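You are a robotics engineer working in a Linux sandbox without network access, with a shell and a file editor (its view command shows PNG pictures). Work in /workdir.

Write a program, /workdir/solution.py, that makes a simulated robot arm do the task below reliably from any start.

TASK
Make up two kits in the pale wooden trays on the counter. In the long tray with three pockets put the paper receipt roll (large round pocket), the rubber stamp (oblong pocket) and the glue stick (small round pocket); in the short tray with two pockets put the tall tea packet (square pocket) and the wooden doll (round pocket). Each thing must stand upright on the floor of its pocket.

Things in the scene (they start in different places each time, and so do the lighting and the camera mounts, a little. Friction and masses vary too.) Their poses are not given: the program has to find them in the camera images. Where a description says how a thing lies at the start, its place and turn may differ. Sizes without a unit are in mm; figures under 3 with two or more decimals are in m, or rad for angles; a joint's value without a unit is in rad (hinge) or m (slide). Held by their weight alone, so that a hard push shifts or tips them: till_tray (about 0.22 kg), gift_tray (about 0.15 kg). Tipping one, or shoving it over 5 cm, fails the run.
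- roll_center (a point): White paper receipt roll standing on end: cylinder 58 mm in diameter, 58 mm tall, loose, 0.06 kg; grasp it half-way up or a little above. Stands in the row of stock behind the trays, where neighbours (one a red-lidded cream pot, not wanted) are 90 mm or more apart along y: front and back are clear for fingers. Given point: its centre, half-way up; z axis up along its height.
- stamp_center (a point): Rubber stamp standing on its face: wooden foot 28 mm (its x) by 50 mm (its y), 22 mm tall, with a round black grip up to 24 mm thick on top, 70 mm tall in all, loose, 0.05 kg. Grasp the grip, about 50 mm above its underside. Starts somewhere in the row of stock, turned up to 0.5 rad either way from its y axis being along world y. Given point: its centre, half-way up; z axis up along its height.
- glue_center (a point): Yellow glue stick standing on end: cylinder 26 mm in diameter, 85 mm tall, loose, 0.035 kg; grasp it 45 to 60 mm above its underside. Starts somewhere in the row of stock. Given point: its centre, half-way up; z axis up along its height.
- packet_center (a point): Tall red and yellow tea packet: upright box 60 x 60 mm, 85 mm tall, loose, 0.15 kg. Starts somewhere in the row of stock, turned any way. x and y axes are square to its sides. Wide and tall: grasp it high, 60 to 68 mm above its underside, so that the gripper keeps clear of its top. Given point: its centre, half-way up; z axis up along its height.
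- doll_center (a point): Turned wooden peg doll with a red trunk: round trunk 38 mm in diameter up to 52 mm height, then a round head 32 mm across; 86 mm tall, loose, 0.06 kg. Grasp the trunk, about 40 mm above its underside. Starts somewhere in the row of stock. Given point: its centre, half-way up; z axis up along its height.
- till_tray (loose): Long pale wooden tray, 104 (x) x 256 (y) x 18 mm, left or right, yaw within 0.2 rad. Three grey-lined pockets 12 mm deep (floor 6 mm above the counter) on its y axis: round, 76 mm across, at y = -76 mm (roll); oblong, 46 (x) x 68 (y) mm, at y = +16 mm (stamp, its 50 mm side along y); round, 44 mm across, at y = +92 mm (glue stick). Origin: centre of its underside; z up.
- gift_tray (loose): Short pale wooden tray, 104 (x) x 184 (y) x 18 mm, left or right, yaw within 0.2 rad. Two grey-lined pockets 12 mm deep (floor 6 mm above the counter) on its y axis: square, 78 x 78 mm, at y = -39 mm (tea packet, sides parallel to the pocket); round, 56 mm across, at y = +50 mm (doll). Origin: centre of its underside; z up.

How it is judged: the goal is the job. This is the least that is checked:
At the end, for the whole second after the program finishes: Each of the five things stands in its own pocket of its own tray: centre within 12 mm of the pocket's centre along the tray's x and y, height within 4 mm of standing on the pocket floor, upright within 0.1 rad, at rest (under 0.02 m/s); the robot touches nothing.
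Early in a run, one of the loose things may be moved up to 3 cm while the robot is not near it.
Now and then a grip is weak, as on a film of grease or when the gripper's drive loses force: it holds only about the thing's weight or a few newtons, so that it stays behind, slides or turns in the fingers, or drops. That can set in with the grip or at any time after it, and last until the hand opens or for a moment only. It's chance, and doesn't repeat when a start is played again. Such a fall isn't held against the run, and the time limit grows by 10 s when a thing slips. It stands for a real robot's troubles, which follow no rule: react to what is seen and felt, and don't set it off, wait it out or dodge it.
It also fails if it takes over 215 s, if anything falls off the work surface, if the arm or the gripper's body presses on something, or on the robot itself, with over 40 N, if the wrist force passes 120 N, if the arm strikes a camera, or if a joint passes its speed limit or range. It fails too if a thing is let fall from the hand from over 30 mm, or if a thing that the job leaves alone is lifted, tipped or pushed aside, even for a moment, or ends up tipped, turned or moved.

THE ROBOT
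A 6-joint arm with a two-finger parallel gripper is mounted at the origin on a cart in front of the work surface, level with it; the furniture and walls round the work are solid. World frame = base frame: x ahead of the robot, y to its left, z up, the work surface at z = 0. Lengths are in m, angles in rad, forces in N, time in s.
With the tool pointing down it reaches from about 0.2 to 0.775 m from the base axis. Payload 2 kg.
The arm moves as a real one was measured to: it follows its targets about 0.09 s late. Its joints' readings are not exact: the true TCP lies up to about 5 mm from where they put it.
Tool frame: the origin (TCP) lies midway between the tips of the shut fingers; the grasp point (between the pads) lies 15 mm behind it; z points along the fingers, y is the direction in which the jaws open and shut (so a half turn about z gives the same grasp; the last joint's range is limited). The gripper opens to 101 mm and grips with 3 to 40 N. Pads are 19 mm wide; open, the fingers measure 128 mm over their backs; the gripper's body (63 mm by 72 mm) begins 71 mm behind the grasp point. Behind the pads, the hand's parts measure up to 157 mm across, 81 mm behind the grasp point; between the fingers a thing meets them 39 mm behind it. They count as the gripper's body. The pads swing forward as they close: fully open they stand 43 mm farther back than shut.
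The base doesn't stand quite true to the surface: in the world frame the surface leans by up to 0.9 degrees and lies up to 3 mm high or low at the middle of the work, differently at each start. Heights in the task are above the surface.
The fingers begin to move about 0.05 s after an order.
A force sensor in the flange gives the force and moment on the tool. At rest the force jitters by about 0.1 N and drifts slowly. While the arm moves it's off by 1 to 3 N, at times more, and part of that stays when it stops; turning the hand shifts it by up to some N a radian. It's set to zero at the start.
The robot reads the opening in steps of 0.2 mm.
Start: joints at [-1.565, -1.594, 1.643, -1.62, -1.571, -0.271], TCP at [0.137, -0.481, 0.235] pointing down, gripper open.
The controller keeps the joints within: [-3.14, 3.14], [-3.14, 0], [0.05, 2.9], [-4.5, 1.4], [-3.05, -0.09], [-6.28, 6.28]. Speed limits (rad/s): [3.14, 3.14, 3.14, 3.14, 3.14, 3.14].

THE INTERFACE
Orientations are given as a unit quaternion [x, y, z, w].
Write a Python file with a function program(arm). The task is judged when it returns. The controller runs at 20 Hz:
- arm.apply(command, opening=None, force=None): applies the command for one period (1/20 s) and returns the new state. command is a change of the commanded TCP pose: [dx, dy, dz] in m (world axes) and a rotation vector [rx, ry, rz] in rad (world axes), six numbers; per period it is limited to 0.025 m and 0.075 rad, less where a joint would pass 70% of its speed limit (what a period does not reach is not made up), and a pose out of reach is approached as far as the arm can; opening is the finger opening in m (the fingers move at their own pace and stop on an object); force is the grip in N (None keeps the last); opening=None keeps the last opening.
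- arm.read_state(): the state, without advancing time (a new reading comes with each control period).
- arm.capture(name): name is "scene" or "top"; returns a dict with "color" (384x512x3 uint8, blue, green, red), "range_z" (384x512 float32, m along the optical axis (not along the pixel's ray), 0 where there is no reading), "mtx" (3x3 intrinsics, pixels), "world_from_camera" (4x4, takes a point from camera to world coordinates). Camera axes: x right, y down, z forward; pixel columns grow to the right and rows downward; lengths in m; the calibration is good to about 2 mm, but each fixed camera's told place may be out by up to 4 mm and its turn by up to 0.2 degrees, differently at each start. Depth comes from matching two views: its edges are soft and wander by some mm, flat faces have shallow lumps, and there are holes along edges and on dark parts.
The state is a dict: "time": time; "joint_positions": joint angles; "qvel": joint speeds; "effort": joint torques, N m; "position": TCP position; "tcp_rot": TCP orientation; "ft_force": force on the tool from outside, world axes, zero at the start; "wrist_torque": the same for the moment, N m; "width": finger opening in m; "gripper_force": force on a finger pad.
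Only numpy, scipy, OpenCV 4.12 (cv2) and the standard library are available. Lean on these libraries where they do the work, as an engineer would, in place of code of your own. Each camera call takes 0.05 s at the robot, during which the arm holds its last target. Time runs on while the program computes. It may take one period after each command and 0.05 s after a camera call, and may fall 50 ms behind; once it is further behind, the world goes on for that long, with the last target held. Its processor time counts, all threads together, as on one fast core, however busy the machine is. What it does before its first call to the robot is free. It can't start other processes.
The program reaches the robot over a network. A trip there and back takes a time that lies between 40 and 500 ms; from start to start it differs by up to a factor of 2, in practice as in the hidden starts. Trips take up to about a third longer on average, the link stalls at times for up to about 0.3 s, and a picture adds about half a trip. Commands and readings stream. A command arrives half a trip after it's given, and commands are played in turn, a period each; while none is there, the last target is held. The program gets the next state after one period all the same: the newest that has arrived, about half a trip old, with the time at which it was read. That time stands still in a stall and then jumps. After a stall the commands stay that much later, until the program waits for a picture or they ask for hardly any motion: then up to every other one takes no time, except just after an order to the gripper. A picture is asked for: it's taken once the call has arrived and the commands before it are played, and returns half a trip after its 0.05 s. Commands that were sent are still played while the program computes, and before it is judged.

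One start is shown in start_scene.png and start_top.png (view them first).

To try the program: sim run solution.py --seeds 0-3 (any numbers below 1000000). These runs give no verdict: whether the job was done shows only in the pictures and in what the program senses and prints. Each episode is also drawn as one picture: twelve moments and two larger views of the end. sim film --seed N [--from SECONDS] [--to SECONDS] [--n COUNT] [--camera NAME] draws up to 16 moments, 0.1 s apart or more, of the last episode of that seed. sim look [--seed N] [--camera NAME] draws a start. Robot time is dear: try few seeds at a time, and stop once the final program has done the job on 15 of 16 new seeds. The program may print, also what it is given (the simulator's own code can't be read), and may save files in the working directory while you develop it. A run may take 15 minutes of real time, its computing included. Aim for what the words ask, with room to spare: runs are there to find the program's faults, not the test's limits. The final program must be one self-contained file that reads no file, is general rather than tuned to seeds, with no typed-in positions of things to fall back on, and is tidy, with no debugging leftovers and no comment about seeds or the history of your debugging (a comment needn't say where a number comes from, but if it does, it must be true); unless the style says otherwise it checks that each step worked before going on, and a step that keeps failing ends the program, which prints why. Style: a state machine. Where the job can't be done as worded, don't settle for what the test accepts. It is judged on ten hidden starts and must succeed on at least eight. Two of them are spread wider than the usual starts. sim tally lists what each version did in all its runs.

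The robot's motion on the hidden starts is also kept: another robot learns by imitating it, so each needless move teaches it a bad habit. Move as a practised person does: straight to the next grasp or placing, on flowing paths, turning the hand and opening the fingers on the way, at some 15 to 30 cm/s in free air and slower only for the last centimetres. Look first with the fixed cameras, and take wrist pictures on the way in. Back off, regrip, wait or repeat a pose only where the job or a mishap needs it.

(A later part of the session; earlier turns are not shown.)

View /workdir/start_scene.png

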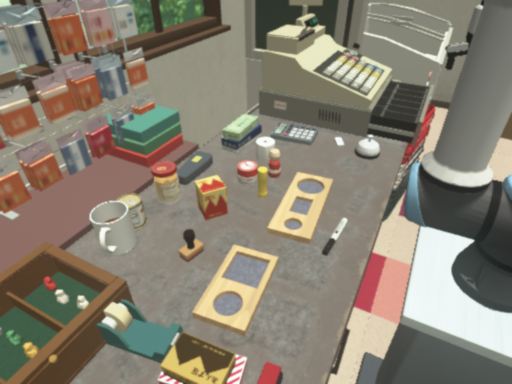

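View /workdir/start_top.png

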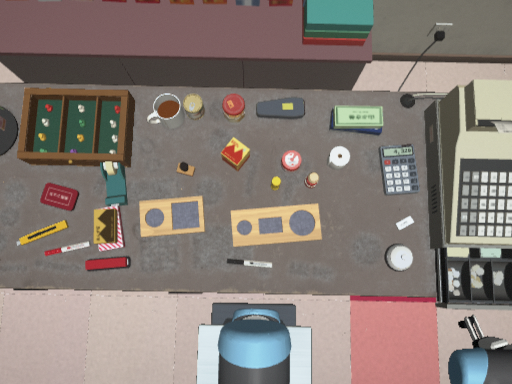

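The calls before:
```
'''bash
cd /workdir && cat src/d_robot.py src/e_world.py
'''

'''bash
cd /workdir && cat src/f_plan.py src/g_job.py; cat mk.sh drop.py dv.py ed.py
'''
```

```text
# ------------------------------------------------------------------ the robot

FULL_OPENING = 101 * MM
HAND_DOWN = np.array([[0.0, -1, 0], [-1, 0, 0], [0, 0, -1]])  # fingers down, jaws along x
FREE_SPEED, CARRY_SPEED, CREEP_SPEED, ACCELERATION = 0.28, 0.22, 0.012, 0.8
OPENING_CHANGE = 0.3  # share of a path after which the fingers take their next opening
TURN_RADIUS = 0.25  # a turn of one radian takes as long as a move of this length


def pad_setback(opening):
    """How far behind the TCP the finger tips stand; they swing on links of about 55 mm."""
    return 55 * MM * (0.998 - np.sqrt(1 - (0.058 + opening / (110 * MM)) ** 2))


def hand_parts(opening_mm):
    """Corners of the pads, finger links and body in the tool frame."""
    half, tip = opening_mm / 2, -pad_setback(opening_mm * MM) / MM
    parts = []
    for side in (-1, 1):
        parts.append(lattice([-9.5, 9.5], [side * half, side * (half + 13.5)], [tip, tip - 32]))
        link = [(half + 2, tip - 32), (half + 16, tip - 32), (half + 28, tip - 53), (36, -125), (10, -86)]
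        parts.append(np.array([(x, side * y, z) for x in (-15, 15) for y, z in link]))
    parts.append(lattice([-16, 16], [-36, 36], [-86, -125]))
    parts.append(lattice([-32, 32], [-36, 36], [-110, -233]))
    return [part * MM for part in parts]


@cache
def hand_solid(opening_mm):
    return Solid(hand_parts(opening_mm))


@cache
def hand_points(opening_mm):
    """Samples of the hand, close enough together that nothing on the counter fits between them."""
    points = []
    for part in hand_parts(opening_mm):
        first, second = np.triu_indices(len(part), 1)
        points += [part[first] + share * (part[second] - part[first]) for share in np.linspace(0, 1, 5)]
    points = np.vstack(points)
    cell = np.where(points[:, 2:] > -pad_setback(opening_mm * MM) - 33 * MM, 8 * MM, 20 * MM)
    return points[np.unique(np.c_[np.floor(points / cell), cell], axis=0, return_index=True)[1]]


def attitude_of(tool):
    """The hand's turn as (lean about x, lean about y, yaw), all zero for HAND_DOWN."""
    lean = lean_of(-tool[:3, 2])
    return np.r_[lean[:2], yaw_of(pose_of(rotvec=-lean)[:3, :3] @ tool[:3, :3] @ HAND_DOWN.T)]


def tool_poses(positions, attitudes):
    poses = np.tile(np.eye(4), (len(positions), 1, 1))
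    turns = Rotation.from_rotvec(attitudes * [1, 1, 0]) * Rotation.from_rotvec(attitudes * UP)
    poses[:, :3, :3], poses[:, :3, 3] = turns.as_matrix() @ HAND_DOWN, positions
    return poses


def wrist_joints(tool):
    """Centres of the three wrist housings, or None if the arm would be stretched out or folded up."""
    hand = tool[:3, 2]
    wrist = tool[:3, 3] - 0.333 * hand
    radius = norm(wrist[:2])
    if radius < 0.24:
        return None
    heading = np.arctan2(wrist[1], wrist[0]) - np.arcsin(0.133 / radius)
    left = np.array([-np.sin(heading), np.cos(heading), 0])
    middle = wrist - 0.1 * unit(np.cross(hand, left))
    forearm_end = middle - 0.133 * left
    return np.array([wrist, middle, forearm_end]) if 0.25 < norm(forearm_end - 0.1625 * UP) < 0.79 else None


def smoothstep(share):
    share = np.clip(share, 0, 1)
    return share * share * (3 - 2 * share)


def arc(start, end, height, rise, run):
    """Tool poses up from start, across at the height and down onto end, turning on the way.

    Each corner is rounded over `rise` vertically and `run` horizontally.
    """
    a, b = start[:3, 3], end[:3, 3]
    over_a, over_b = np.r_[a[:2], max(height, a[2])], np.r_[b[:2], max(height, b[2])]
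    across = unit(over_b - over_a) * min(run, norm(over_b - over_a) / 2)
    leave, arrive = over_a - min(rise, over_a[2] - a[2]) * UP, over_b - min(rise, over_b[2] - b[2]) * UP
    share = np.linspace(0, 1, 20)[:, None]
    corners = [(1 - share) ** 2 * p + 2 * share * (1 - share) * q + share ** 2 * r
               for p, q, r in ((leave, over_a, over_a + across), (over_b - across, over_b, arrive))]
    knots = np.vstack([a, *corners, b])
    length = np.r_[0, np.cumsum(norm(np.diff(knots, axis=0), axis=1) + 1e-9)]
    samples = np.linspace(0, length[-1], 120)
    positions = np.column_stack([np.interp(samples, length, column) for column in knots.T])
    turned_share = smoothstep((samples - length[4]) / (length[-5] - length[4]))[:, None]
    return tool_poses(positions, attitude_of(start) + turned_share * (attitude_of(end) - attitude_of(start)))


def line(start, end):
    share = np.linspace(0, 1, 30)[:, None]
    return tool_poses(start[:3, 3] + share * (end - start)[:3, 3],
                      attitude_of(start) + share * (attitude_of(end) - attitude_of(start)))


def descent(start, end):
    """Tool poses from start down to end that are in line with it over the last part."""
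    drop = (start - end)[2, 3]
    if drop < 20 * MM:
        return arc(start, end, end[2, 3] + 25 * MM, 10 * MM, 10 * MM)
    share = np.linspace(0, 1, 30)[:, None]
    in_line = smoothstep(share * drop / (drop - 13 * MM))
    return tool_poses(start[:3, 3] + (end - start)[:3, 3] * np.c_[in_line, in_line, share],
                      attitude_of(start) + in_line * (attitude_of(end) - attitude_of(start)))


def timed(path, top_speed, first_speed, last_speed, creep):
    """Position, rotation and share done for each period: slow at the ends, creeping over the last length."""
    positions, turns = path[:, :3, 3], Rotation.from_matrix(path[:, :3, :3])
    steps = np.diff(positions, axis=0)
    lengths = np.maximum(norm(steps, axis=1), (turns[1:] * turns[:-1].inv()).magnitude() * TURN_RADIUS) + 1e-7
    done = np.r_[0, np.cumsum(lengths)]
    bend = np.r_[0, norm(np.diff(steps / lengths[:, None], axis=0), axis=1) / lengths[1:], 0]
    limit = np.minimum.reduce([np.sqrt(2 * ACCELERATION / (bend + 1e-6)).clip(0.05, top_speed),
                               first_speed + 6 * done, last_speed + 4 * (done[-1] - done)])
    limit[done[-1] - done < creep] = CREEP_SPEED
    limit[[0, -1]] = 0
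    speed = np.sqrt((limit ** 2 + 2 * ACCELERATION * np.abs(done[:, None] - done)).min(1))
    times = np.r_[0, np.cumsum(2 * lengths / (speed[1:] + speed[:-1]))]
    ticks = np.linspace(0, times[-1], int(times[-1] / PERIOD) + 2)[1:]
    ticks = np.convolve(np.r_[0, 0, ticks, ticks[-1], ticks[-1]], [0.25, 0.5, 0.25], "valid").clip(0, times[-1])
    return (np.column_stack([np.interp(ticks, times, column) for column in positions.T]),
            Slerp(times, turns)(ticks).as_matrix(), np.interp(ticks, times, done / done[-1]))


class Robot:
    """The arm, commanded in the counter frame."""

    def __init__(self, arm):
        self.arm = arm
        self.state = arm.read_state()
        self.target = self.reading()  # last commanded pose, in the arm's own terms
        self.opening = FULL_OPENING
        self.counter_from_arm = np.eye(4)

    def reading(self):
        return pose_of(self.state["position"], Rotation.from_quat(self.state["tcp_rot"]).as_rotvec())

    @property
    def tool(self):
        return self.counter_from_arm @ self.target

    @property
    def width(self):
        return self.state["width"]

    @property
    def pad_force(self):
        return self.state["gripper_force"]

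    def body(self):
        return hand_solid(round(self.width / MM)), self.tool

    def hold(self, periods=1, opening=None, force=None):
        self.opening = self.opening if opening is None else opening
        for _ in range(periods):
            self.state = self.arm.apply(np.zeros(6), self.opening, force)

    def wait_until(self, condition, timeout=1.5):
        for _ in range(round(timeout / PERIOD)):
            if condition():
                return True
            self.hold()
        return condition()

    def follow(self, path, speed=FREE_SPEED, first_speed=0.08, last_speed=0.04, creep=0.0,
               opening=None, alarm=lambda: False):
        """Run along the path, changing the opening on the way; False if the alarm stopped it."""
        pose, arm_from_counter = np.eye(4), inverse(self.counter_from_arm)
        for pose[:3, 3], pose[:3, :3], share in zip(*timed(path, speed, first_speed, last_speed, creep)):
            if opening is not None and share > OPENING_CHANGE:
                self.opening = opening
            goal = arm_from_counter @ pose
            step = np.r_[(goal - self.target)[:3, 3], turn_between(self.target, goal)]
            self.send(step)
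            if alarm():
                for braking in range(int(norm(step[:3]) / (3 * MM))):
                    self.send(step * 0.6 ** (braking + 1))
                return False
        return True

    def send(self, step):
        self.state = self.arm.apply(step, self.opening)
        self.target = pose_of(step[:3]) @ about(self.target[:3, 3], step[3:]) @ self.target

    def lag(self):
        """How far the arm is reported to be from its target."""
        reading = self.reading()
        return norm((reading - self.target)[:3, 3]) + 0.1 * norm(turn_between(reading, self.target))

    def capture(self, name):
        picture = self.arm.capture(name)
        self.state = self.arm.read_state()
        if self.lag() > 3 * MM and np.abs(self.state["qvel"]).max() < 0.01:
            self.target = self.reading()  # the controller cut a command short
        return picture


# ------------------------------------------------------------------ what is where

MAP_LOW, MAP_SIZE, CELL = np.array([0.0, -0.8]), (260, 400), 4 * MM
AMPLE = 6 * CELL  # the largest clearance that is told apart
UNSURE, UNKNOWN = 15 * MM, 1.0  # degrees of doubt about the height of a held thing


def cells_of(points):
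    return np.rint((points[..., :2] - MAP_LOW) / CELL).astype(int).clip(0, np.array(MAP_SIZE) - 1)


class Terrain:
    """Heights of everything that is in the way, widened by 0, 1, 2 ... cells."""

    def __init__(self, clutter, bodies):
        heights = clutter.copy()
        for shape, pose in bodies:
            layer = np.zeros_like(heights)
            reliefs = [moved(pose, corners) for corners in shape.reliefs]
            if not isinstance(shape, TrayShape):
                reliefs.sort(key=lambda corners: corners[:, 2].max())
            for corners in reliefs:
                cv2.fillConvexPoly(layer, cv2.convexHull(cells_of(corners)[:, ::-1].astype(np.int32)),
                                   corners[:, 2].max())
            np.maximum(heights, layer, out=heights)
        self.layers = np.array([cv2.dilate(heights, cv2.getStructuringElement(cv2.MORPH_ELLIPSE, (2 * r + 1,) * 2))
                                for r in range(round(AMPLE / CELL) + 1)])

    def clearance(self, tools, points, headroom):
        """For each tool pose, the sideways gap between its points and anything less than headroom below."""
        points = points @ tools[:, :3, :3].swapaxes(1, 2) + tools[:, None, :3, 3]
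        x, y = np.moveaxis(cells_of(points), -1, 0)
        free = points[..., 2] - np.reshape(headroom, (-1, 1)) > self.layers[:, x, y]
        return (free.all(2).sum(0) - 1) * CELL

    def height_at(self, points):
        return self.layers[(-1, *cells_of(points).T)]

    def admits_arm(self, tool):
        joints = wrist_joints(tool)
        if joints is None:
            return False
        housings = (joints[:, None] + lattice(*[[-0.06, 0, 0.06]] * 2, [-0.07])).reshape(-1, 3)
        return self.clearance(np.eye(4)[None], housings, 20 * MM)[0] >= AMPLE


class World:
    """Poses of the trays and things, and a height map of all the rest."""

    def __init__(self, robot):
        self.robot = robot
        pictures = {name: robot.capture(name) for name in ("top", "scene")}
        self.cameras = {name: Camera(picture) for name, picture in pictures.items()}
        top, scene = (View(self.cameras[name], picture) for name, picture in pictures.items())
        self.poses, self.lost = {}, set()
        for name in TRAYS:
            self.discover(name, [top])
        self.align(top, scene)
        for name in THINGS:
            self.discover(name, [top, scene])
        self.fixtures = self.clutter = self.map_clutter(top)
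        self.seen_at = dict.fromkeys(SHAPES, -np.inf)

    def discover(self, name, views):
        fits = search(name, standing_poses(name), views, self.unclaimed, blockers=self.bodies(), scan_views=views[:1])
        found = best_of(fits)
        log("start", name, found, [f.quality for f in fits if norm((f.pose - found.pose)[:3, 3]) > .02])
        if found.quality < GOOD:
            raise Stuck(f"cannot see the {name}")
        self.poses[name] = found.pose

    def unclaimed(self, points):
        free = np.ones(len(points), bool)
        for shape, pose in self.bodies():
            near = norm(points - moved(pose, shape.centre), axis=1) < shape.radius + 6 * MM
            free[near] &= shape.distance(moved(inverse(pose), points[near])) > 6 * MM
        return free

    def align(self, top, scene):
        """Move both cameras half-way towards each other's account of where the trays are."""
        by_top, by_scene = [], []
        for name, shape in TRAYS.items():
            shifts = lattice(*[np.arange(-18, 19, 3) * MM] * 2, [0])
            found = fit(shape, scan(shape, [self.poses[name]], shifts, [scene], keep=1)[0][1], [scene])
            log("align", name, found, self.poses[name])
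            if found.quality > GOOD:
                by_top.append(moved(self.poses[name], shape.corners))
                by_scene.append(moved(found.pose, shape.corners))
        if not by_top:
            raise Stuck("the two cameras do not agree on the trays")
        by_top, by_scene = np.vstack(by_top), np.vstack(by_scene)
        centre = by_top.mean(0)
        turn = Rotation.align_vectors(by_scene - by_scene.mean(0), by_top - centre)[0].as_rotvec() * UP
        half = pose_of((by_scene.mean(0) - centre) / 2) @ about(centre, turn / 2)
        top.camera.pose, scene.camera.pose = half @ top.camera.pose, inverse(half) @ scene.camera.pose
        del top.points
        self.poses = {name: half @ pose for name, pose in self.poses.items()}
        errors = np.array([camera.pose @ inverse(camera.told) for camera in self.cameras.values()])
        self.robot.counter_from_arm = pose_of(errors[:, :3, 3].mean(0),
                                              Rotation.from_matrix(errors[:, :3, :3]).mean().as_rotvec())

    def map_clutter(self, top, ceiling=np.inf):
        """Heights of what the top camera sees besides the known bodies and whatever is above the ceiling."""
        covered = (top.points[..., 2] > ceiling).astype(np.uint8)
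        for shape, pose in [*self.bodies(), self.robot.body()]:
            pixels = np.rint(top.project(moved(pose, shape.corners))[0]).astype(np.int32)
            cv2.fillConvexPoly(covered, cv2.convexHull(pixels), 1)
        uncovered = cv2.dilate(covered, np.ones((11, 11), np.uint8)) == 0
        points = top.points[uncovered & (top.points[..., 0] > 0.24) & (top.points[..., 2] > 10 * MM)]
        heights = np.zeros(MAP_SIZE, np.float32)
        np.maximum.at(heights, tuple(cells_of(points).T), points[:, 2])
        return cv2.medianBlur(heights, 3)

    def bodies(self, without=None):
        return [(SHAPES[name], pose) for name, pose in self.poses.items() if name != without and name not in self.lost]

    def blockers(self, name):
        return [self.robot.body(), *self.bodies(name)]

    def terrain(self, without=None):
        return Terrain(self.clutter, [(SHAPES[name], pose) for name, pose in self.poses.items() if name != without])

    def look(self, camera):
        return View(self.cameras[camera], self.robot.capture(camera))

    def pocket(self, name):
        thing = THINGS[name]
        return self.poses[thing.tray] @ pose_of((0, thing.pocket_y, POCKET_FLOOR))

    def seated(self, name):
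        pose = inverse(self.pocket(name)) @ self.poses[name]
        offset = moved(pose, SHAPES[name].centre) - SHAPES[name].centre
        return np.all(np.abs(offset) < np.array([11, 11, 6]) * MM) and tilt_of(pose) < 0.1

    def track(self, name, views, strict=False):
        """Follow a tray or thing that may have been shifted; False if it is hidden, doubtful or lost."""
        shape, old, blockers = SHAPES[name], self.poses[name], self.blockers(name)
        shares = [view.share_in_sight(shape, old, blockers) for view in views]
        views = [view for view, share in zip(views, shares) if share > 0.45]
        if not views:
            log("hidden", name, shares)
            return False
        found = fit(shape, old, views, blockers=blockers, windows=(2, 1.5, 1))
        if name in TRAYS or found.quality < SURE:
            start = scan(shape, [old], lattice(*[np.arange(-40, 41, 4) * MM] * 2, [0]), views, keep=1)[0][1]
            if found.quality < GOOD or norm((start - found.pose)[:3, 3]) > 5 * MM:
                found = simplest(found, fit(shape, start, views, blockers=blockers))
        if name in THINGS and found.quality < SURE:
            leaning = fit(shape, found.pose, views, ANYHOW, blockers)
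            if leaning.quality > found.quality + 0.08 and tilt_of(inverse(old) @ leaning.pose) > 0.15:
                found = found._replace(quality=0)  # it has tipped, which takes a clear view from both cameras
        log("track", name, found, old, shares)
        shift = norm(moved(found.pose, shape.centre) - moved(old, shape.centre))
        if found.quality < (CLEAR if name in self.lost or shift > 8 * MM else GOOD):
            if max(shares) > 0.7 and (strict or found.quality < GONE or shift > 8 * MM):
                self.lost.add(name)
            return False
        self.lost.discard(name)
        self.seen_at[name] = self.robot.state["time"]
        if name in TRAYS and shift > 3 * MM:
            for rider in THINGS:
                if THINGS[rider].tray == name and self.seated(rider):
                    self.poses[rider] = found.pose @ inverse(old) @ self.poses[rider]
        if name in TRAYS or shift > 3 * MM or tilt_of(old) > STANDING:
            self.poses[name] = found.pose
        return True

    def update(self, views, without=None):
        for name in SHAPES:
            if name != without:
                self.track(name, views)
        if views[0].camera is self.cameras["top"]:
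            self.clutter = np.maximum(self.fixtures, self.map_clutter(views[0], ceiling=0.12))

    def in_hand(self, name, views):
        """The pose of the held thing, and how much lower than that its underside may really be."""
        thing, expected, tool = THINGS[name], self.poses[name], self.robot.tool
        shape, blockers = thing.shape, self.blockers(name)
        views = [view for view in views if view.share_in_sight(shape, expected, blockers) > 0.25]
        if not views:
            log("in hand hidden")
            return expected, UNSURE
        pads = moved(tool, -(15 * MM + pad_setback(thing.width)) * UP)
        frame = pose_of(pads, np.arctan2(tool[1, 1], tool[0, 1]) * UP)  # x along the jaws, z up
        stereo = len(views) > 1  # a single view cannot tell height from distance

        def held_fit(start, across, down, swing):
            return fit(shape, start, views, np.array([0.003, across, down, swing, 1e-5, 0.03]), blockers, frame)

        firm = held_fit(expected, 0.005, 0.005, 1e-5) if stereo else held_fit(expected, 0.0015, 0.0015, 1e-5)
        shift = moved(firm.pose, shape.centre) - moved(expected, shape.centre)
        log("in hand", name, firm, expected, len(views))
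        displaced = not stereo and norm(shift[1:]) > 5 * MM
        if displaced or firm.quality < SURE:
            slides = np.outer(np.arange(-45, 11, 3) * MM, UP)
            turns = [about(pads, angle * frame[:3, 0]) @ expected for angle in np.arange(-0.9, 0.91, 0.15)]
            across = 0.005 if stereo else 0.0005
            slid = held_fit(scan(shape, [expected], slides, views, keep=1)[0][1], across, 0.01, 1e-5)
            swung = best_of(held_fit(start, across, 0.01, 0.2) for _, start in scan(shape, turns, slides, views, keep=2))
            log("  slid", slid, expected, "swung", swung, expected)
            loose = swung if stereo else simplest(slid, swung)
            margin = -0.04 if displaced else 0.02 if stereo else 0.06
            if loose.quality > max(GOOD, firm.quality + margin):
                return loose.pose, UNSURE if loose.quality > CLEAR else UNKNOWN
        if firm.quality < GOOD:
            return expected, UNKNOWN
        return (firm.pose if stereo else pose_of(-shift[2] * UP) @ firm.pose), 0.0

    def find(self, name, views):
        """Search the counter for a lost tray or thing; a thing may stand, lean or lie."""
        shape, blockers, fixtures = SHAPES[name], self.blockers(name), Terrain(self.fixtures, [])

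        def allowed(points):
            return self.unclaimed(points) & (points[:, 2] > fixtures.height_at(points) + 5 * MM)

        if name in TRAYS:
            found = best_of(search(name, standing_poses(name), views[:1], self.unclaimed))
        else:
            fits = search(name, standing_poses(name), views, allowed, ANYHOW, blockers)
            for level in (0, 14 * MM):
                lying = [pose_of(level * UP) @ laid_down(shape, yaw) for yaw in np.arange(24) * np.pi / 12]
                fits += search(name, lying, views, allowed, ANYHOW, blockers)
            for f in fits: log("  cand", name, f)
            found = best_of(f for f in fits if allowed(moved(f.pose, shape.skin)).mean() > 0.4
                            and moved(f.pose, shape.corners)[:, 2].min() > -6 * MM)
            if found.quality > GOOD:
                found = self.settle(name, found, views)
        log("found", name, found)
        if found.quality > CLEAR:
            self.poses[name], self.seen_at[name] = found.pose, self.robot.state["time"]
            self.lost.remove(name)

    def settle(self, name, found, views):
        """Set a nearly upright find square on its support; decide which end of a lying one is its top."""
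        shape, blockers = SHAPES[name], self.blockers(name)
        centre, axis = moved(found.pose, shape.centre), found.pose[:3, 2]
        if tilt_of(found.pose) < 0.15:
            level = min((0, POCKET_FLOOR, TRAY_HEIGHT), key=lambda z: abs(z - found.pose[2, 3]))
            upright = pose_of(np.r_[centre[:2], level], yaw_of(found.pose) * UP)
            return simplest(fit(shape, upright, views, blockers=blockers), found)
        if tilt_of(found.pose) < STANDING:
            return found
        ends = [fit(shape, start, views, ANYHOW, blockers)
                for start in (found.pose, about(centre, np.pi * found.pose[:3, 0]) @ found.pose)]
        log("  ends", *ends)
        if name == "glue":
            return ends[0] if cap_is_on_top(found.pose, views) else ends[1]
        if axis @ (centre - self.poses[name][:3, 3]) < 0:
            ends.reverse()  # where the ends look alike, the top has toppled away from where the thing was last
        return simplest(*ends)
```

```text
# ------------------------------------------------------------------ planning

# grip: the tool's pose in the thing's frame.  width: of the thing there.  goal: its pose when set down.
Plan = namedtuple("Plan", "grip width opening goal into_pocket")

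MAX_LEAN = np.radians(62)
APPROACH_GAP, RELEASE_GAP = 34 * MM, 22 * MM  # how much wider than the thing the fingers open


def grip_at(height, spin, pitch, width, roll=0.0):
    """The tool's pose in a thing's frame with the middle of the pads on its axis."""
    down = np.eye(4)
    down[:3, :3] = HAND_DOWN
    return (pose_of(height * UP, spin * UP) @ pose_of(rotvec=(pitch, 0, 0)) @ down
            @ pose_of((15 * MM + pad_setback(width)) * UP, roll * UP))


def grips_for(name, pose, terrain):
    """Pairs of grip and width by which the thing can be taken as it stands or lies."""
    thing = THINGS[name]
    shape, boxy = thing.shape, thing.symmetry == 4
    if tilt_of(pose) < STANDING:
        spins = np.arange(4) * np.pi / 2 if boxy else np.arange(24) * np.pi / 12 - yaw_of(pose)
        return [(grip_at(thing.grasp_height, spin, 0, thing.width), thing.width) for spin in spins]

    level = np.arctan2(pose[2, 1], pose[2, 0]) + np.pi / 2
    spins = (np.round(level / (np.pi / 2)) * np.pi / 2 if boxy else level) + np.array([0, np.pi])
    heights = {thing.grasp_height, min(thing.grasp_height + 10 * MM, shape.height - 17 * MM)}
    across = [(grip_at(height, spin, pitch, thing.width), thing.width)
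              for height, spin, pitch in lattice(sorted(heights), spins, np.radians(np.arange(-180, 180, 10)))]
    end_to_end = [(grip_at(shape.centre[2], spins[0], pitch, shape.height, roll), shape.height)
                  for pitch, roll in lattice(*[[-np.pi / 2, np.pi / 2]] * 2)]
    grips = []
    for grip, width in across + end_to_end:
        tool = pose @ grip
        if -tool[2, 2] < np.cos(MAX_LEAN) or abs(tool[2, 1]) > 0.4:
            continue
        # Draw back until the finger tips clear the ground and a wide thing stays out of the links.
        corners = moved(inverse(grip), shape.corners)
        deepest = corners[np.abs(corners[:, 1]) > 22 * MM, 2].min(initial=0)
        for back in np.arange(max(0, -deepest - pad_setback(width) - 37 * MM), 19 * MM, 3 * MM):
            drawn = grip @ pose_of(-back * UP)
            if room_for_hand(terrain, pose @ drawn, width, width + RELEASE_GAP) >= CELL:
                if back < 15 * MM + 9 * MM * np.hypot(*tool[:2, 2]) - 2 * MM:
                    grips.append((drawn, width))
                break
    return grips


def room_for_hand(terrain, tool, *openings):
    return min(terrain.clearance(tool[None], hand_points(round(min(opening, FULL_OPENING) / MM)), 3 * MM)[0]
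               for opening in openings)


def pocket_goals(world, name, terrain):
    """The ways the thing fits its pocket; none while something else is in it."""
    thing, pocket = THINGS[name], world.pocket(name)
    if terrain.clearance(pocket[None], thing.shape.skin, -14 * MM)[0] < 0:
        return []
    count = thing.symmetry or 24
    first = 0 if thing.symmetry else yaw_of(world.poses[name]) - yaw_of(pocket)
    return [pocket @ pose_of(rotvec=(first + 2 * np.pi * k / count) * UP) for k in range(count)]


def staging_goals(world, name, terrain):
    """Free places nearby from which the next grasp can take a stray thing to its pocket."""
    shape, pose = SHAPES[name], world.poses[name]
    spots = lattice(np.arange(0.42, 0.65, 0.03), np.arange(-0.27, 0.28, 0.03), [0])
    around = lattice(*[np.arange(-40, 41, 20) * MM] * 2, [10 * MM])
    spots = spots[terrain.clearance(np.array([pose_of(spot) for spot in spots]), around, 0) >= AMPLE]
    spots = spots[np.argsort(norm(spots - pose[:3, 3], axis=1))[:4]]
    if tilt_of(pose) < STANDING:
        return [pose_of(spot, yaw_of(pose) * UP) for spot in spots]
    spin = np.pi - np.arctan2(pose[2, 1], pose[2, 0])
    if THINGS[name].symmetry:
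        spin = np.round(spin / (np.pi / 2)) * np.pi / 2
    tips_room = max(0, 22 * MM - THINGS[name].width / 2)  # the finger tips may reach below a thin thing
    return [pose_of(spot + tips_room * UP) @ laid_down(shape, yaw, spin)
            for spot in spots for yaw in (-1.3, -0.6, 0, 0.6, 1.3)]


def plan_transfer(world, name, goals_of):
    """The grasp and goal that need least turning and leave most room; None if there is none."""
    pose, terrain = world.poses[name], world.terrain(name)
    now = attitude_of(world.robot.tool)

    def crowding(tool, width, gap):
        room = room_for_hand(terrain, tool, width, width + gap)
        return 4 * (1 - room / AMPLE) ** 2 if room >= CELL and terrain.admits_arm(tool) else np.inf

    def awkwardness(attitude):
        return 0.6 * abs(attitude[2]) + 2 * norm(attitude[:2]) ** 2

    picks = []
    for grip, width in grips_for(name, pose, terrain):
        attitude = attitude_of(pose @ grip)
        cost, gap = min((crowding(pose @ grip, width, gap) + 0.4 * (gap < APPROACH_GAP), gap)
                        for gap in (APPROACH_GAP, RELEASE_GAP))
        cost += 0.4 * norm(attitude - now) + awkwardness(attitude) + 1.5 * (width != THINGS[name].width)
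        picks.append((cost, attitude, Plan(grip, width, min(width + gap, FULL_OPENING), None, goals_of is pocket_goals)))

    goals = goals_of(world, name, terrain)
    best_cost, best = np.inf, None
    for pick_cost, attitude, plan in sorted(picks, key=lambda pick: pick[0]):
        if pick_cost >= best_cost:
            break
        for goal in goals:
            tool = goal @ plan.grip
            if -tool[2, 2] < np.cos(MAX_LEAN):
                continue
            placing = attitude_of(tool)
            cost = pick_cost + 0.6 * norm(placing - attitude) + awkwardness(placing)
            if cost < best_cost:
                cost += crowding(tool, plan.width, RELEASE_GAP)
            if cost < best_cost:
                best_cost, best = cost, plan._replace(goal=goal)
    return best


def plan_arc(terrain, start, end, points, later_points=None, headroom=20 * MM):
    """The lowest, roundest arc along which the points, fixed to the tool, clear the terrain."""
    later_points = points if later_points is None else later_points
    gap_start, gap_end = (max(0, terrain.clearance(tool[None], samples, -15 * MM)[0] - CELL)
                          for tool, samples in ((start, points), (end, later_points)))
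    lowest = max(min(start[2, 3], end[2, 3]) + 30 * MM, end[2, 3] + 8 * MM)
    for height in np.arange(lowest, lowest + 0.2, 12 * MM):
        for rise, run in ((0.08, 0.12), (0.05, 0.06), (0.03, 0.03)):
            path = arc(start, end, height, rise, run)
            tools = path[::3]
            from_start, from_end = (norm((tools - tool)[:, :2, 3], axis=1)
                                    + 0.03 * norm((tools - tool)[:, :3, :3], axis=(1, 2)) for tool in (start, end))
            away = np.minimum(from_start, from_end)
            need = np.minimum(gap_start + 0.3 * from_start, gap_end + 0.3 * from_end).clip(0, 4 * CELL) // CELL * CELL
            share = np.linspace(0, 1, len(tools))
            checks = ((points, share < OPENING_CHANGE + 0.3), (later_points, share > OPENING_CHANGE))
            if all(np.all((terrain.clearance(tools, samples, np.minimum(headroom, 0.6 * away)) > need - MM)
                          | (away < 3 * MM) | ~stretch) for samples, stretch in checks):
                return path
    return path


def best_order(world, names):
    """The order that travels least, carries over nothing and keeps the pockets in view."""
    at = {name: world.poses[name][:2, 3] for name in names}
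    to = {name: world.pocket(name)[:2, 3] for name in names}

    def passes(start, end, point, margin):
        share = np.clip((point - start) @ (end - start) / max(norm(end - start) ** 2, 1e-9), 0, 1)
        return norm(start + share * (end - start) - point) < margin

    eye = world.cameras["scene"].pose[:2, 3]
    before = {}  # cost of doing the first before the second
    for a, b in permutations(names, 2):
        margin = (THINGS[a].width + THINGS[b].width) / 2
        before[a, b] = (0.3 * passes(at[a], to[a], at[b], margin + 0.03)
                        + 0.3 * passes(at[b], to[b], to[a], margin + 0.03)
                        + 0.1 * passes(at[a], at[a] + 0.13 * unit(eye - at[a]), at[b], margin)
                        + 0.1 * passes(to[b], to[b] + 0.11 * unit(eye - to[b]), to[a], margin))
    travel = {(a, b): norm(to[a] - at[b]) for a, b in before}
    first = {name: norm(world.robot.tool[:2, 3] - at[name]) for name in names}
    return min(permutations(names),
               key=lambda order: sum(first[name] for name in order[:1])
               + sum(travel[pair] for pair in zip(order, order[1:]))
               + sum(before[pair] for pair in combinations(order, 2)))


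# ------------------------------------------------------------------ the state machine

GRIP_FORCE = 20.0
FINGER_SPEED = 0.12
SET_DOWN_GAP = 0.7 * MM
EARLY = 10.0  # until this time, a sighting is trusted only for the move that follows it
DEADLINE = 205.0


class Job:
    """Each state is a method that acts, checks the outcome and returns the next state.

    choose -> reach -> grip -> carry -> aim -> lower -> release -> choose ... -> finish
    Mishaps lead through slipped, back_off or recover, and back to choose.
    """

    def __init__(self, arm):
        self.robot = Robot(arm)
        self.world = World(self.robot)
        self.tries = Counter()
        self.name = self.plan = None
        self.held = None  # the thing's pose in the tool frame
        self.held_width = self.held_force = 0.0
        self.last_felt = None  # the tool's pose when the pads last pressed on the thing
        self.regripped = False
        self.doubt = 0.0  # how far the thing may have slid down unseen

    def run(self):
        state = self.choose
        while state:
            if self.robot.state["time"] > DEADLINE:
                raise Stuck("out of time")
            log("==", state.__name__, self.name, round(self.robot.state["time"], 2))
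            state = state()

    # -- helpers

    @property
    def shape(self):
        return SHAPES[self.name]

    def attempt(self, step, limit):
        self.tries[step] += 1
        if self.tries[step] > limit:
            raise Stuck(f"failed {limit} times to {step}")

    def bump_alarm(self, threshold):
        resting = self.robot.state["ft_force"].copy()
        return lambda: norm(self.robot.state["ft_force"] - resting) > threshold

    def dropped(self):
        """Feel the fingers: note any sign of a slip, and tell whether they are closing on nothing."""
        robot = self.robot
        if abs(robot.width - self.held_width) > 0.6 * MM or abs(robot.pad_force - self.held_force) > 3:
            self.doubt = max(self.doubt, UNSURE)
        if robot.pad_force > 1 and robot.width > 5 * MM:
            self.last_felt = robot.counter_from_arm @ robot.reading()
            return False
        return robot.width < self.held_width - 4 * MM

    def travel(self, end, opening, alarm):
        robot = self.robot
        path = plan_arc(self.world.terrain(), robot.tool, end,
                        hand_points(round(robot.opening / MM)), hand_points(round(opening / MM)), headroom=15 * MM)
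        return robot.follow(path, opening=opening, alarm=alarm)

    def open_hand(self, opening):
        self.robot.hold(opening=min(opening, FULL_OPENING))
        self.await_opening()

    def await_opening(self):
        if not self.robot.wait_until(lambda: self.robot.width > self.robot.opening - 6 * MM, timeout=3):
            raise Stuck("the gripper does not open")

    def placing(self):
        """The tool pose that sets the held thing onto its goal, turned as planned."""
        planned = self.plan.goal @ self.plan.grip
        if not self.plan.into_pocket:
            return pose_of(2 * MM * UP) @ planned
        pocket, symmetry = self.world.pocket(self.name), THINGS[self.name].symmetry
        pose = planned @ self.held
        yaw = yaw_of(pose_of(rotvec=-lean_of(pose[:3, 2])) @ pose) - yaw_of(pocket)
        if symmetry:
            yaw = np.round(yaw * symmetry / (2 * np.pi)) * 2 * np.pi / symmetry
        return pocket @ pose_of(SET_DOWN_GAP * UP, yaw * UP) @ inverse(self.held)

    def hover(self):
        """Just high enough above the goal for the finger tips to clear the thing if it falls."""
        overlap = self.shape.height - THINGS[self.name].grasp_height + 17 * MM
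        return pose_of(min(overlap, 48 * MM) * UP) @ self.placing()

    # -- states

    def choose(self):
        world = self.world
        if world.lost:
            return self.recover
        waiting = [name for name in THINGS if not world.seated(name)]
        if not waiting:
            return self.finish
        astray = [name for name in waiting if tilt_of(world.poses[name]) > 0.1 or world.poses[name][2, 3] > 4 * MM]
        stock = [name for name in waiting if name not in astray]
        for names, goals_of in ((astray, pocket_goals), (astray, staging_goals), (stock, pocket_goals)):
            for self.name in best_order(world, names):
                self.plan = plan_transfer(world, self.name, goals_of)
                if self.plan:
                    log("plan", self.name, attitude_of(world.poses[self.name] @ self.plan.grip), attitude_of(self.plan.goal @ self.plan.grip), self.plan.width, self.plan.opening, self.plan.into_pocket)
                    return self.reach
        raise Stuck(f"no room to grasp and place: {', '.join(waiting)}")

    def reach(self):
        """Go to the grasp, with a look from just above it if the thing may have moved since it was seen."""
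        robot, world = self.robot, self.world
        self.attempt(f"reach the {self.name}", 8)
        self.regripped, self.doubt = False, 0.0
        bump, pose = self.bump_alarm(18), world.poses[self.name]
        grasp = pose @ self.plan.grip
        if world.seen_at[self.name] > min(robot.state["time"] - 1, EARLY):
            return self.grip if self.travel(grasp, self.plan.opening, bump) else self.back_off

        tips = moved(grasp, hand_points(round(self.plan.opening / MM)))[:, 2].min()
        above = pose_of((moved(pose, self.shape.corners)[:, 2].max() + 12 * MM - tips) * UP) @ grasp
        if not self.travel(above, self.plan.opening, bump):
            return self.back_off
        robot.hold(2)
        view = world.look("scene")
        world.update([view], without=self.name)
        world.track(self.name, [view], strict=True)
        if self.name in world.lost:
            return self.recover
        world.seen_at[self.name] = robot.state["time"]
        grasp = world.poses[self.name] @ self.plan.grip
        if norm((world.poses[self.name] - pose)[:3, 3]) > 6 * MM:
            self.plan = plan_transfer(world, self.name, pocket_goals if self.plan.into_pocket else staging_goals)
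            return self.reach if self.plan else self.choose
        if room_for_hand(world.terrain(self.name), grasp, self.plan.opening) < 0:
            return self.choose
        return self.grip if robot.follow(line(robot.tool, grasp), alarm=bump) else self.back_off

    def grip(self):
        robot, world, shape = self.robot, self.world, self.shape
        robot.hold(round((robot.opening - self.plan.width) / FINGER_SPEED / PERIOD) + 1, opening=0.0, force=GRIP_FORCE)
        view = world.look("scene")
        robot.wait_until(lambda: robot.pad_force > 1 or robot.width < 3 * MM)
        log("gripped", robot.width, robot.pad_force, robot.state["ft_force"])
        if abs(robot.width - self.plan.width) > 8 * MM:
            print(f"missed the {self.name}")
            return self.back_off

        # The jaws centre the thing, so its offset along them is an error in the hand's position.
        pose, jaws = robot.tool @ inverse(self.plan.grip), robot.tool[:3, 1] * [1, 1, 0]
        found = fit(shape, pose, [view], blockers=world.blockers(self.name))
        log("in grip", self.name, found, pose)
        if found.quality > GOOD and found.support > 15:
            error = jaws * (jaws @ (moved(found.pose, shape.centre) - moved(pose, shape.centre)))
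            robot.counter_from_arm = pose_of(0.7 * error) @ robot.counter_from_arm
            pose = pose_of(error) @ pose
        world.poses[self.name] = pose
        self.held, self.last_felt = inverse(robot.tool) @ pose, robot.tool
        world.update([view], without=self.name)

        robot.hold()
        self.held_width, self.held_force = robot.width, robot.pad_force
        if robot.pad_force < 0.6 * GRIP_FORCE and not self.regripped:
            print(f"weak grip on the {self.name}: gripping again")
            self.regripped = True
            self.plan = self.plan._replace(grip=inverse(self.held))
            self.open_hand(robot.width + 12 * MM)
            return self.grip
        return self.carry

    def carry(self):
        robot, shape = self.robot, self.shape
        points = np.vstack([hand_points(round(robot.width / MM)),
                            moved(self.held, np.vstack([shape.corners, shape.skin[::4]]))])
        path = plan_arc(self.world.terrain(self.name), robot.tool, self.hover(), points)
        log("carry", path[:, 2, 3].max() - path[0, 2, 3])
        if not robot.follow(path, CARRY_SPEED, first_speed=0.05, last_speed=0.06, alarm=self.dropped):
            return self.slipped
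        return self.aim if self.plan.into_pocket else self.lower

    def aim(self):
        """See where the pocket is now and how the thing sits in the hand."""
        robot, world, tray = self.robot, self.world, THINGS[self.name].tray
        robot.hold(2)
        leaning = norm(attitude_of(robot.tool)[:2]) > 0.3
        views = [world.look(camera) for camera in (("top", "scene") if leaning else ("scene",))]
        if self.dropped():
            return self.slipped
        stood, world.poses[self.name] = world.poses[self.name], robot.tool @ self.held
        world.track(tray, views)
        pose, doubt = world.in_hand(self.name, views)
        self.held, world.poses[self.name] = inverse(robot.tool) @ pose, stood
        self.doubt = UNKNOWN if abs(robot.width - self.held_width) > 3 * MM else max(self.doubt, doubt)
        if self.doubt:
            print(f"the {self.name} may have shifted in the fingers: feeling for the floor")
        return self.lower

    def lower(self):
        robot = self.robot
        end, bump = self.placing(), self.bump_alarm(4 if self.doubt else 6)
        touched_at = []

        def alarm():
            if bump():
                touched_at.append((robot.counter_from_arm @ robot.reading())[2, 3])
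            return self.dropped() or bool(touched_at)

        log("lower", (end - robot.tool)[:3, 3] / MM, turn_between(robot.tool, end))
        if robot.follow(descent(robot.tool, end), CARRY_SPEED, last_speed=0.02, creep=self.doubt, alarm=alarm):
            robot.wait_until(lambda: alarm() or robot.lag() < 1 * MM)
        log("lowered", [z - end[2, 3] for z in touched_at], robot.state["ft_force"], robot.width, robot.pad_force)
        if self.dropped():
            return self.slipped
        if touched_at and touched_at[0] > end[2, 3] + 7 * MM and self.plan.into_pocket and self.doubt < UNKNOWN:
            print(f"the {self.name} has caught on something: lifting it for another look")
            self.doubt = UNKNOWN
            return self.aim if robot.follow(line(robot.tool, self.hover()), alarm=self.dropped) else self.slipped
        return self.release

    def release(self):
        """Let go, and look over the stock while the fingers open."""
        robot, world = self.robot, self.world
        world.poses[self.name] = pose_of(-SET_DOWN_GAP * UP) @ self.placing() @ self.held
        world.seen_at[self.name] = -np.inf
        robot.hold(opening=min(self.plan.width + RELEASE_GAP, FULL_OPENING))
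        view = world.look("top")
        self.await_opening()
        world.update([view], without=self.name)
        if self.doubt == UNKNOWN:
            world.lost.add(self.name)
        return self.choose

    def slipped(self):
        """See whether the thing has stayed where it stood or dropped into its pocket."""
        robot, world = self.robot, self.world
        robot.wait_until(lambda: robot.width < 5 * MM or robot.pad_force > 1, timeout=1)
        if robot.width > 5 * MM:
            print(f"the {self.name} has slid, but is still in the hand")
            self.held_width, self.doubt = robot.width, UNKNOWN
            return self.carry
        print(f"the {self.name} has slipped out of the hand")
        robot.hold(opening=self.plan.opening)
        view = world.look("scene")
        self.await_opening()
        fell_from = self.last_felt @ self.held
        world.lost.add(self.name)
        for pose in (world.poses[self.name], pose_of(-SET_DOWN_GAP * UP) @ self.placing() @ self.held):
            world.poses[self.name] = pose
            if norm((pose - fell_from)[:2, 3]) < 40 * MM and world.track(self.name, [view]):
                world.update([view], without=self.name)
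                return self.choose
        world.poses[self.name] = fell_from
        return self.recover

    def back_off(self):
        """The hand has bumped into something or shut on nothing."""
        robot = self.robot
        robot.follow(line(robot.tool, pose_of(5 * MM * UP) @ robot.tool))
        self.open_hand(max(self.plan.opening, robot.width + 10 * MM))
        self.world.lost.add(self.name)
        return self.recover

    def recover(self):
        """Swing the arm out of the top camera's way and find everything that is lost."""
        robot, world = self.robot, self.world
        bearing = min(np.arctan2(world.poses[name][1, 3], world.poses[name][0, 3]) for name in world.lost)
        for swing, radius in ((0.55, 0.4), (1.2, 0.38), (np.pi, 0.38)):
            heading = max(bearing - swing, -1.3)
            aside = tool_poses([(radius * np.cos(heading), radius * np.sin(heading), 0.16)], np.zeros((1, 3)))[0]
            if norm(aside - robot.tool) > 0.02:
                robot.follow(arc(robot.tool, aside, 0.16, 0.04, 0.08), last_speed=0.1)
            views = [world.look("top"), world.look("scene")]
            for name in [name for name in SHAPES if name in world.lost]:
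                world.find(name, views)
            world.update(views)
            if not world.lost:
                for name in THINGS:
                    if tilt_of(world.poses[name]) > STANDING:
                        world.seen_at[name] = -np.inf  # it may still be rolling
                self.attempt("recover", 12)
                return self.choose
        raise Stuck(f"cannot find: {', '.join(sorted(world.lost))}")

    def finish(self):
        """Lift the hand clear and check every pocket."""
        robot, world = self.robot, self.world
        above = robot.tool.copy()
        above[2, 3] = max(above[2, 3], 0.13)
        robot.follow(line(robot.tool, above), last_speed=0.1)
        views = [world.look("top"), world.look("scene")]
        world.update(views)
        log("end", *[x for n in THINGS for f in [fit(SHAPES[n], world.poses[n], views, blockers=world.blockers(n))] for x in (n, (inverse(world.pocket(n)) @ f.pose)[:2, 3] / MM, round(f.quality, 2))])
        world.lost |= {name for name in THINGS if world.seen_at[name] == -np.inf}
        if world.lost or not all(map(world.seated, THINGS)):
            return self.choose
        print("both kits are made up")
        return None


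def program(arm):
    for opening_mm in range(round(FULL_OPENING / MM) + 1):  # fill the caches before the clock starts
        hand_solid(opening_mm)
        hand_points(opening_mm)
    try:
        Job(arm).run()
    except Stuck as reason:
        print(f"stopped: {reason}")
cd /workdir; cat src/[a-h]_*.py "$@" rec.py > dev.py

_carry=Job.carry; _done=set(); _W={'n':-99,'w':0}
_rng=np.random.default_rng(int(__import__('time').time_ns()%99991))
_timed=timed
def _c(self):
    global timed
    if self.name not in _done:
        _done.add(self.name)
        def t2(*a):
            global timed
            r=_timed(*a); f=0 if _rng.random()<.3 else _rng.uniform(.15,.9); _W['k']=16 if f==0 else int(_rng.choice([3,6])); _W['n']=int(len(r[0])*f); _W['w']=self.held_width+.008; timed=_timed; print('DROP',self.name,round(f,2),_W['k']); return r
        timed=t2
    return _carry(self)
_c.__name__='carry'; Job.carry=_c
class _wrap:
    def __init__(s,a): s.a=a; s.read_state=a.read_state; s.capture=a.capture
    def apply(s,c,opening=None,force=None):
        _W['n']-=1
        return s.a.apply(c,_W['w'] if -_W.get('k',4)<=_W['n']<0 else opening,force)
import os
os.environ['OMP_NUM_THREADS']='1';os.environ['OPENBLAS_NUM_THREADS']='1'
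import pickle,glob,time
exec(''.join(open(f).read() for f in sorted(glob.glob('/workdir/src/[a-y]_*.py'))))
cv2.setNumThreads(1)
np.set_printoptions(precision=4,suppress=True,linewidth=160)
def draw(pic,view,bodies,box=None,k=3):
    im=cv2.resize(pic['color'],None,fx=k,fy=k,interpolation=cv2.INTER_CUBIC)
    for sh,po in bodies:
        p,_=view.outline(sh,po)
        for u,v in view.project(p)[0]: cv2.circle(im,(int((u+.5)*k),int((v+.5)*k)),1,(255,0,255),-1)
    if box: im=im[box[1]*k:box[3]*k,box[0]*k:box[2]*k]
    return im
class Replay:
    "Serves recorded pictures in order"
    def __init__(s,f):
        s.log=pickle.loads(b''.join(open(g,'rb').read() for g in sorted(glob.glob(f+'*')))); s.pics=[e for e in s.log if e[0]=='pic']; s.i=0; s.s=s.log[0][1]
    def read_state(s): return s.s
    def capture(s,n):
        while s.pics[s.i][2]!=n: s.i+=1
        e=s.pics[s.i]; s.i+=1; s.s=e[1]; return e[3]
def crop(im,view,p,r,k):
    u,v=view.project(p)[0].round().astype(int)
    im=cv2.copyMakeBorder(im,r*k,r*k,r*k,r*k,0)
    return im[v*k:(v+2*r)*k,u*k:(u+2*r)*k]
def sub(f,*pairs):
    s=open('/workdir/src/'+f).read()
    for a,b in pairs:
        assert s.count(a)==1,(f,s.count(a),a)
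        s=s.replace(a,b)
    open('/workdir/src/'+f,'w').write(s)
def between(f,a,b,new):
    s=open('/workdir/src/'+f).read()
    i=s.index(a);j=s.index(b,i) if b else len(s)
    open('/workdir/src/'+f,'w').write(s[:i]+new+s[j:])
```

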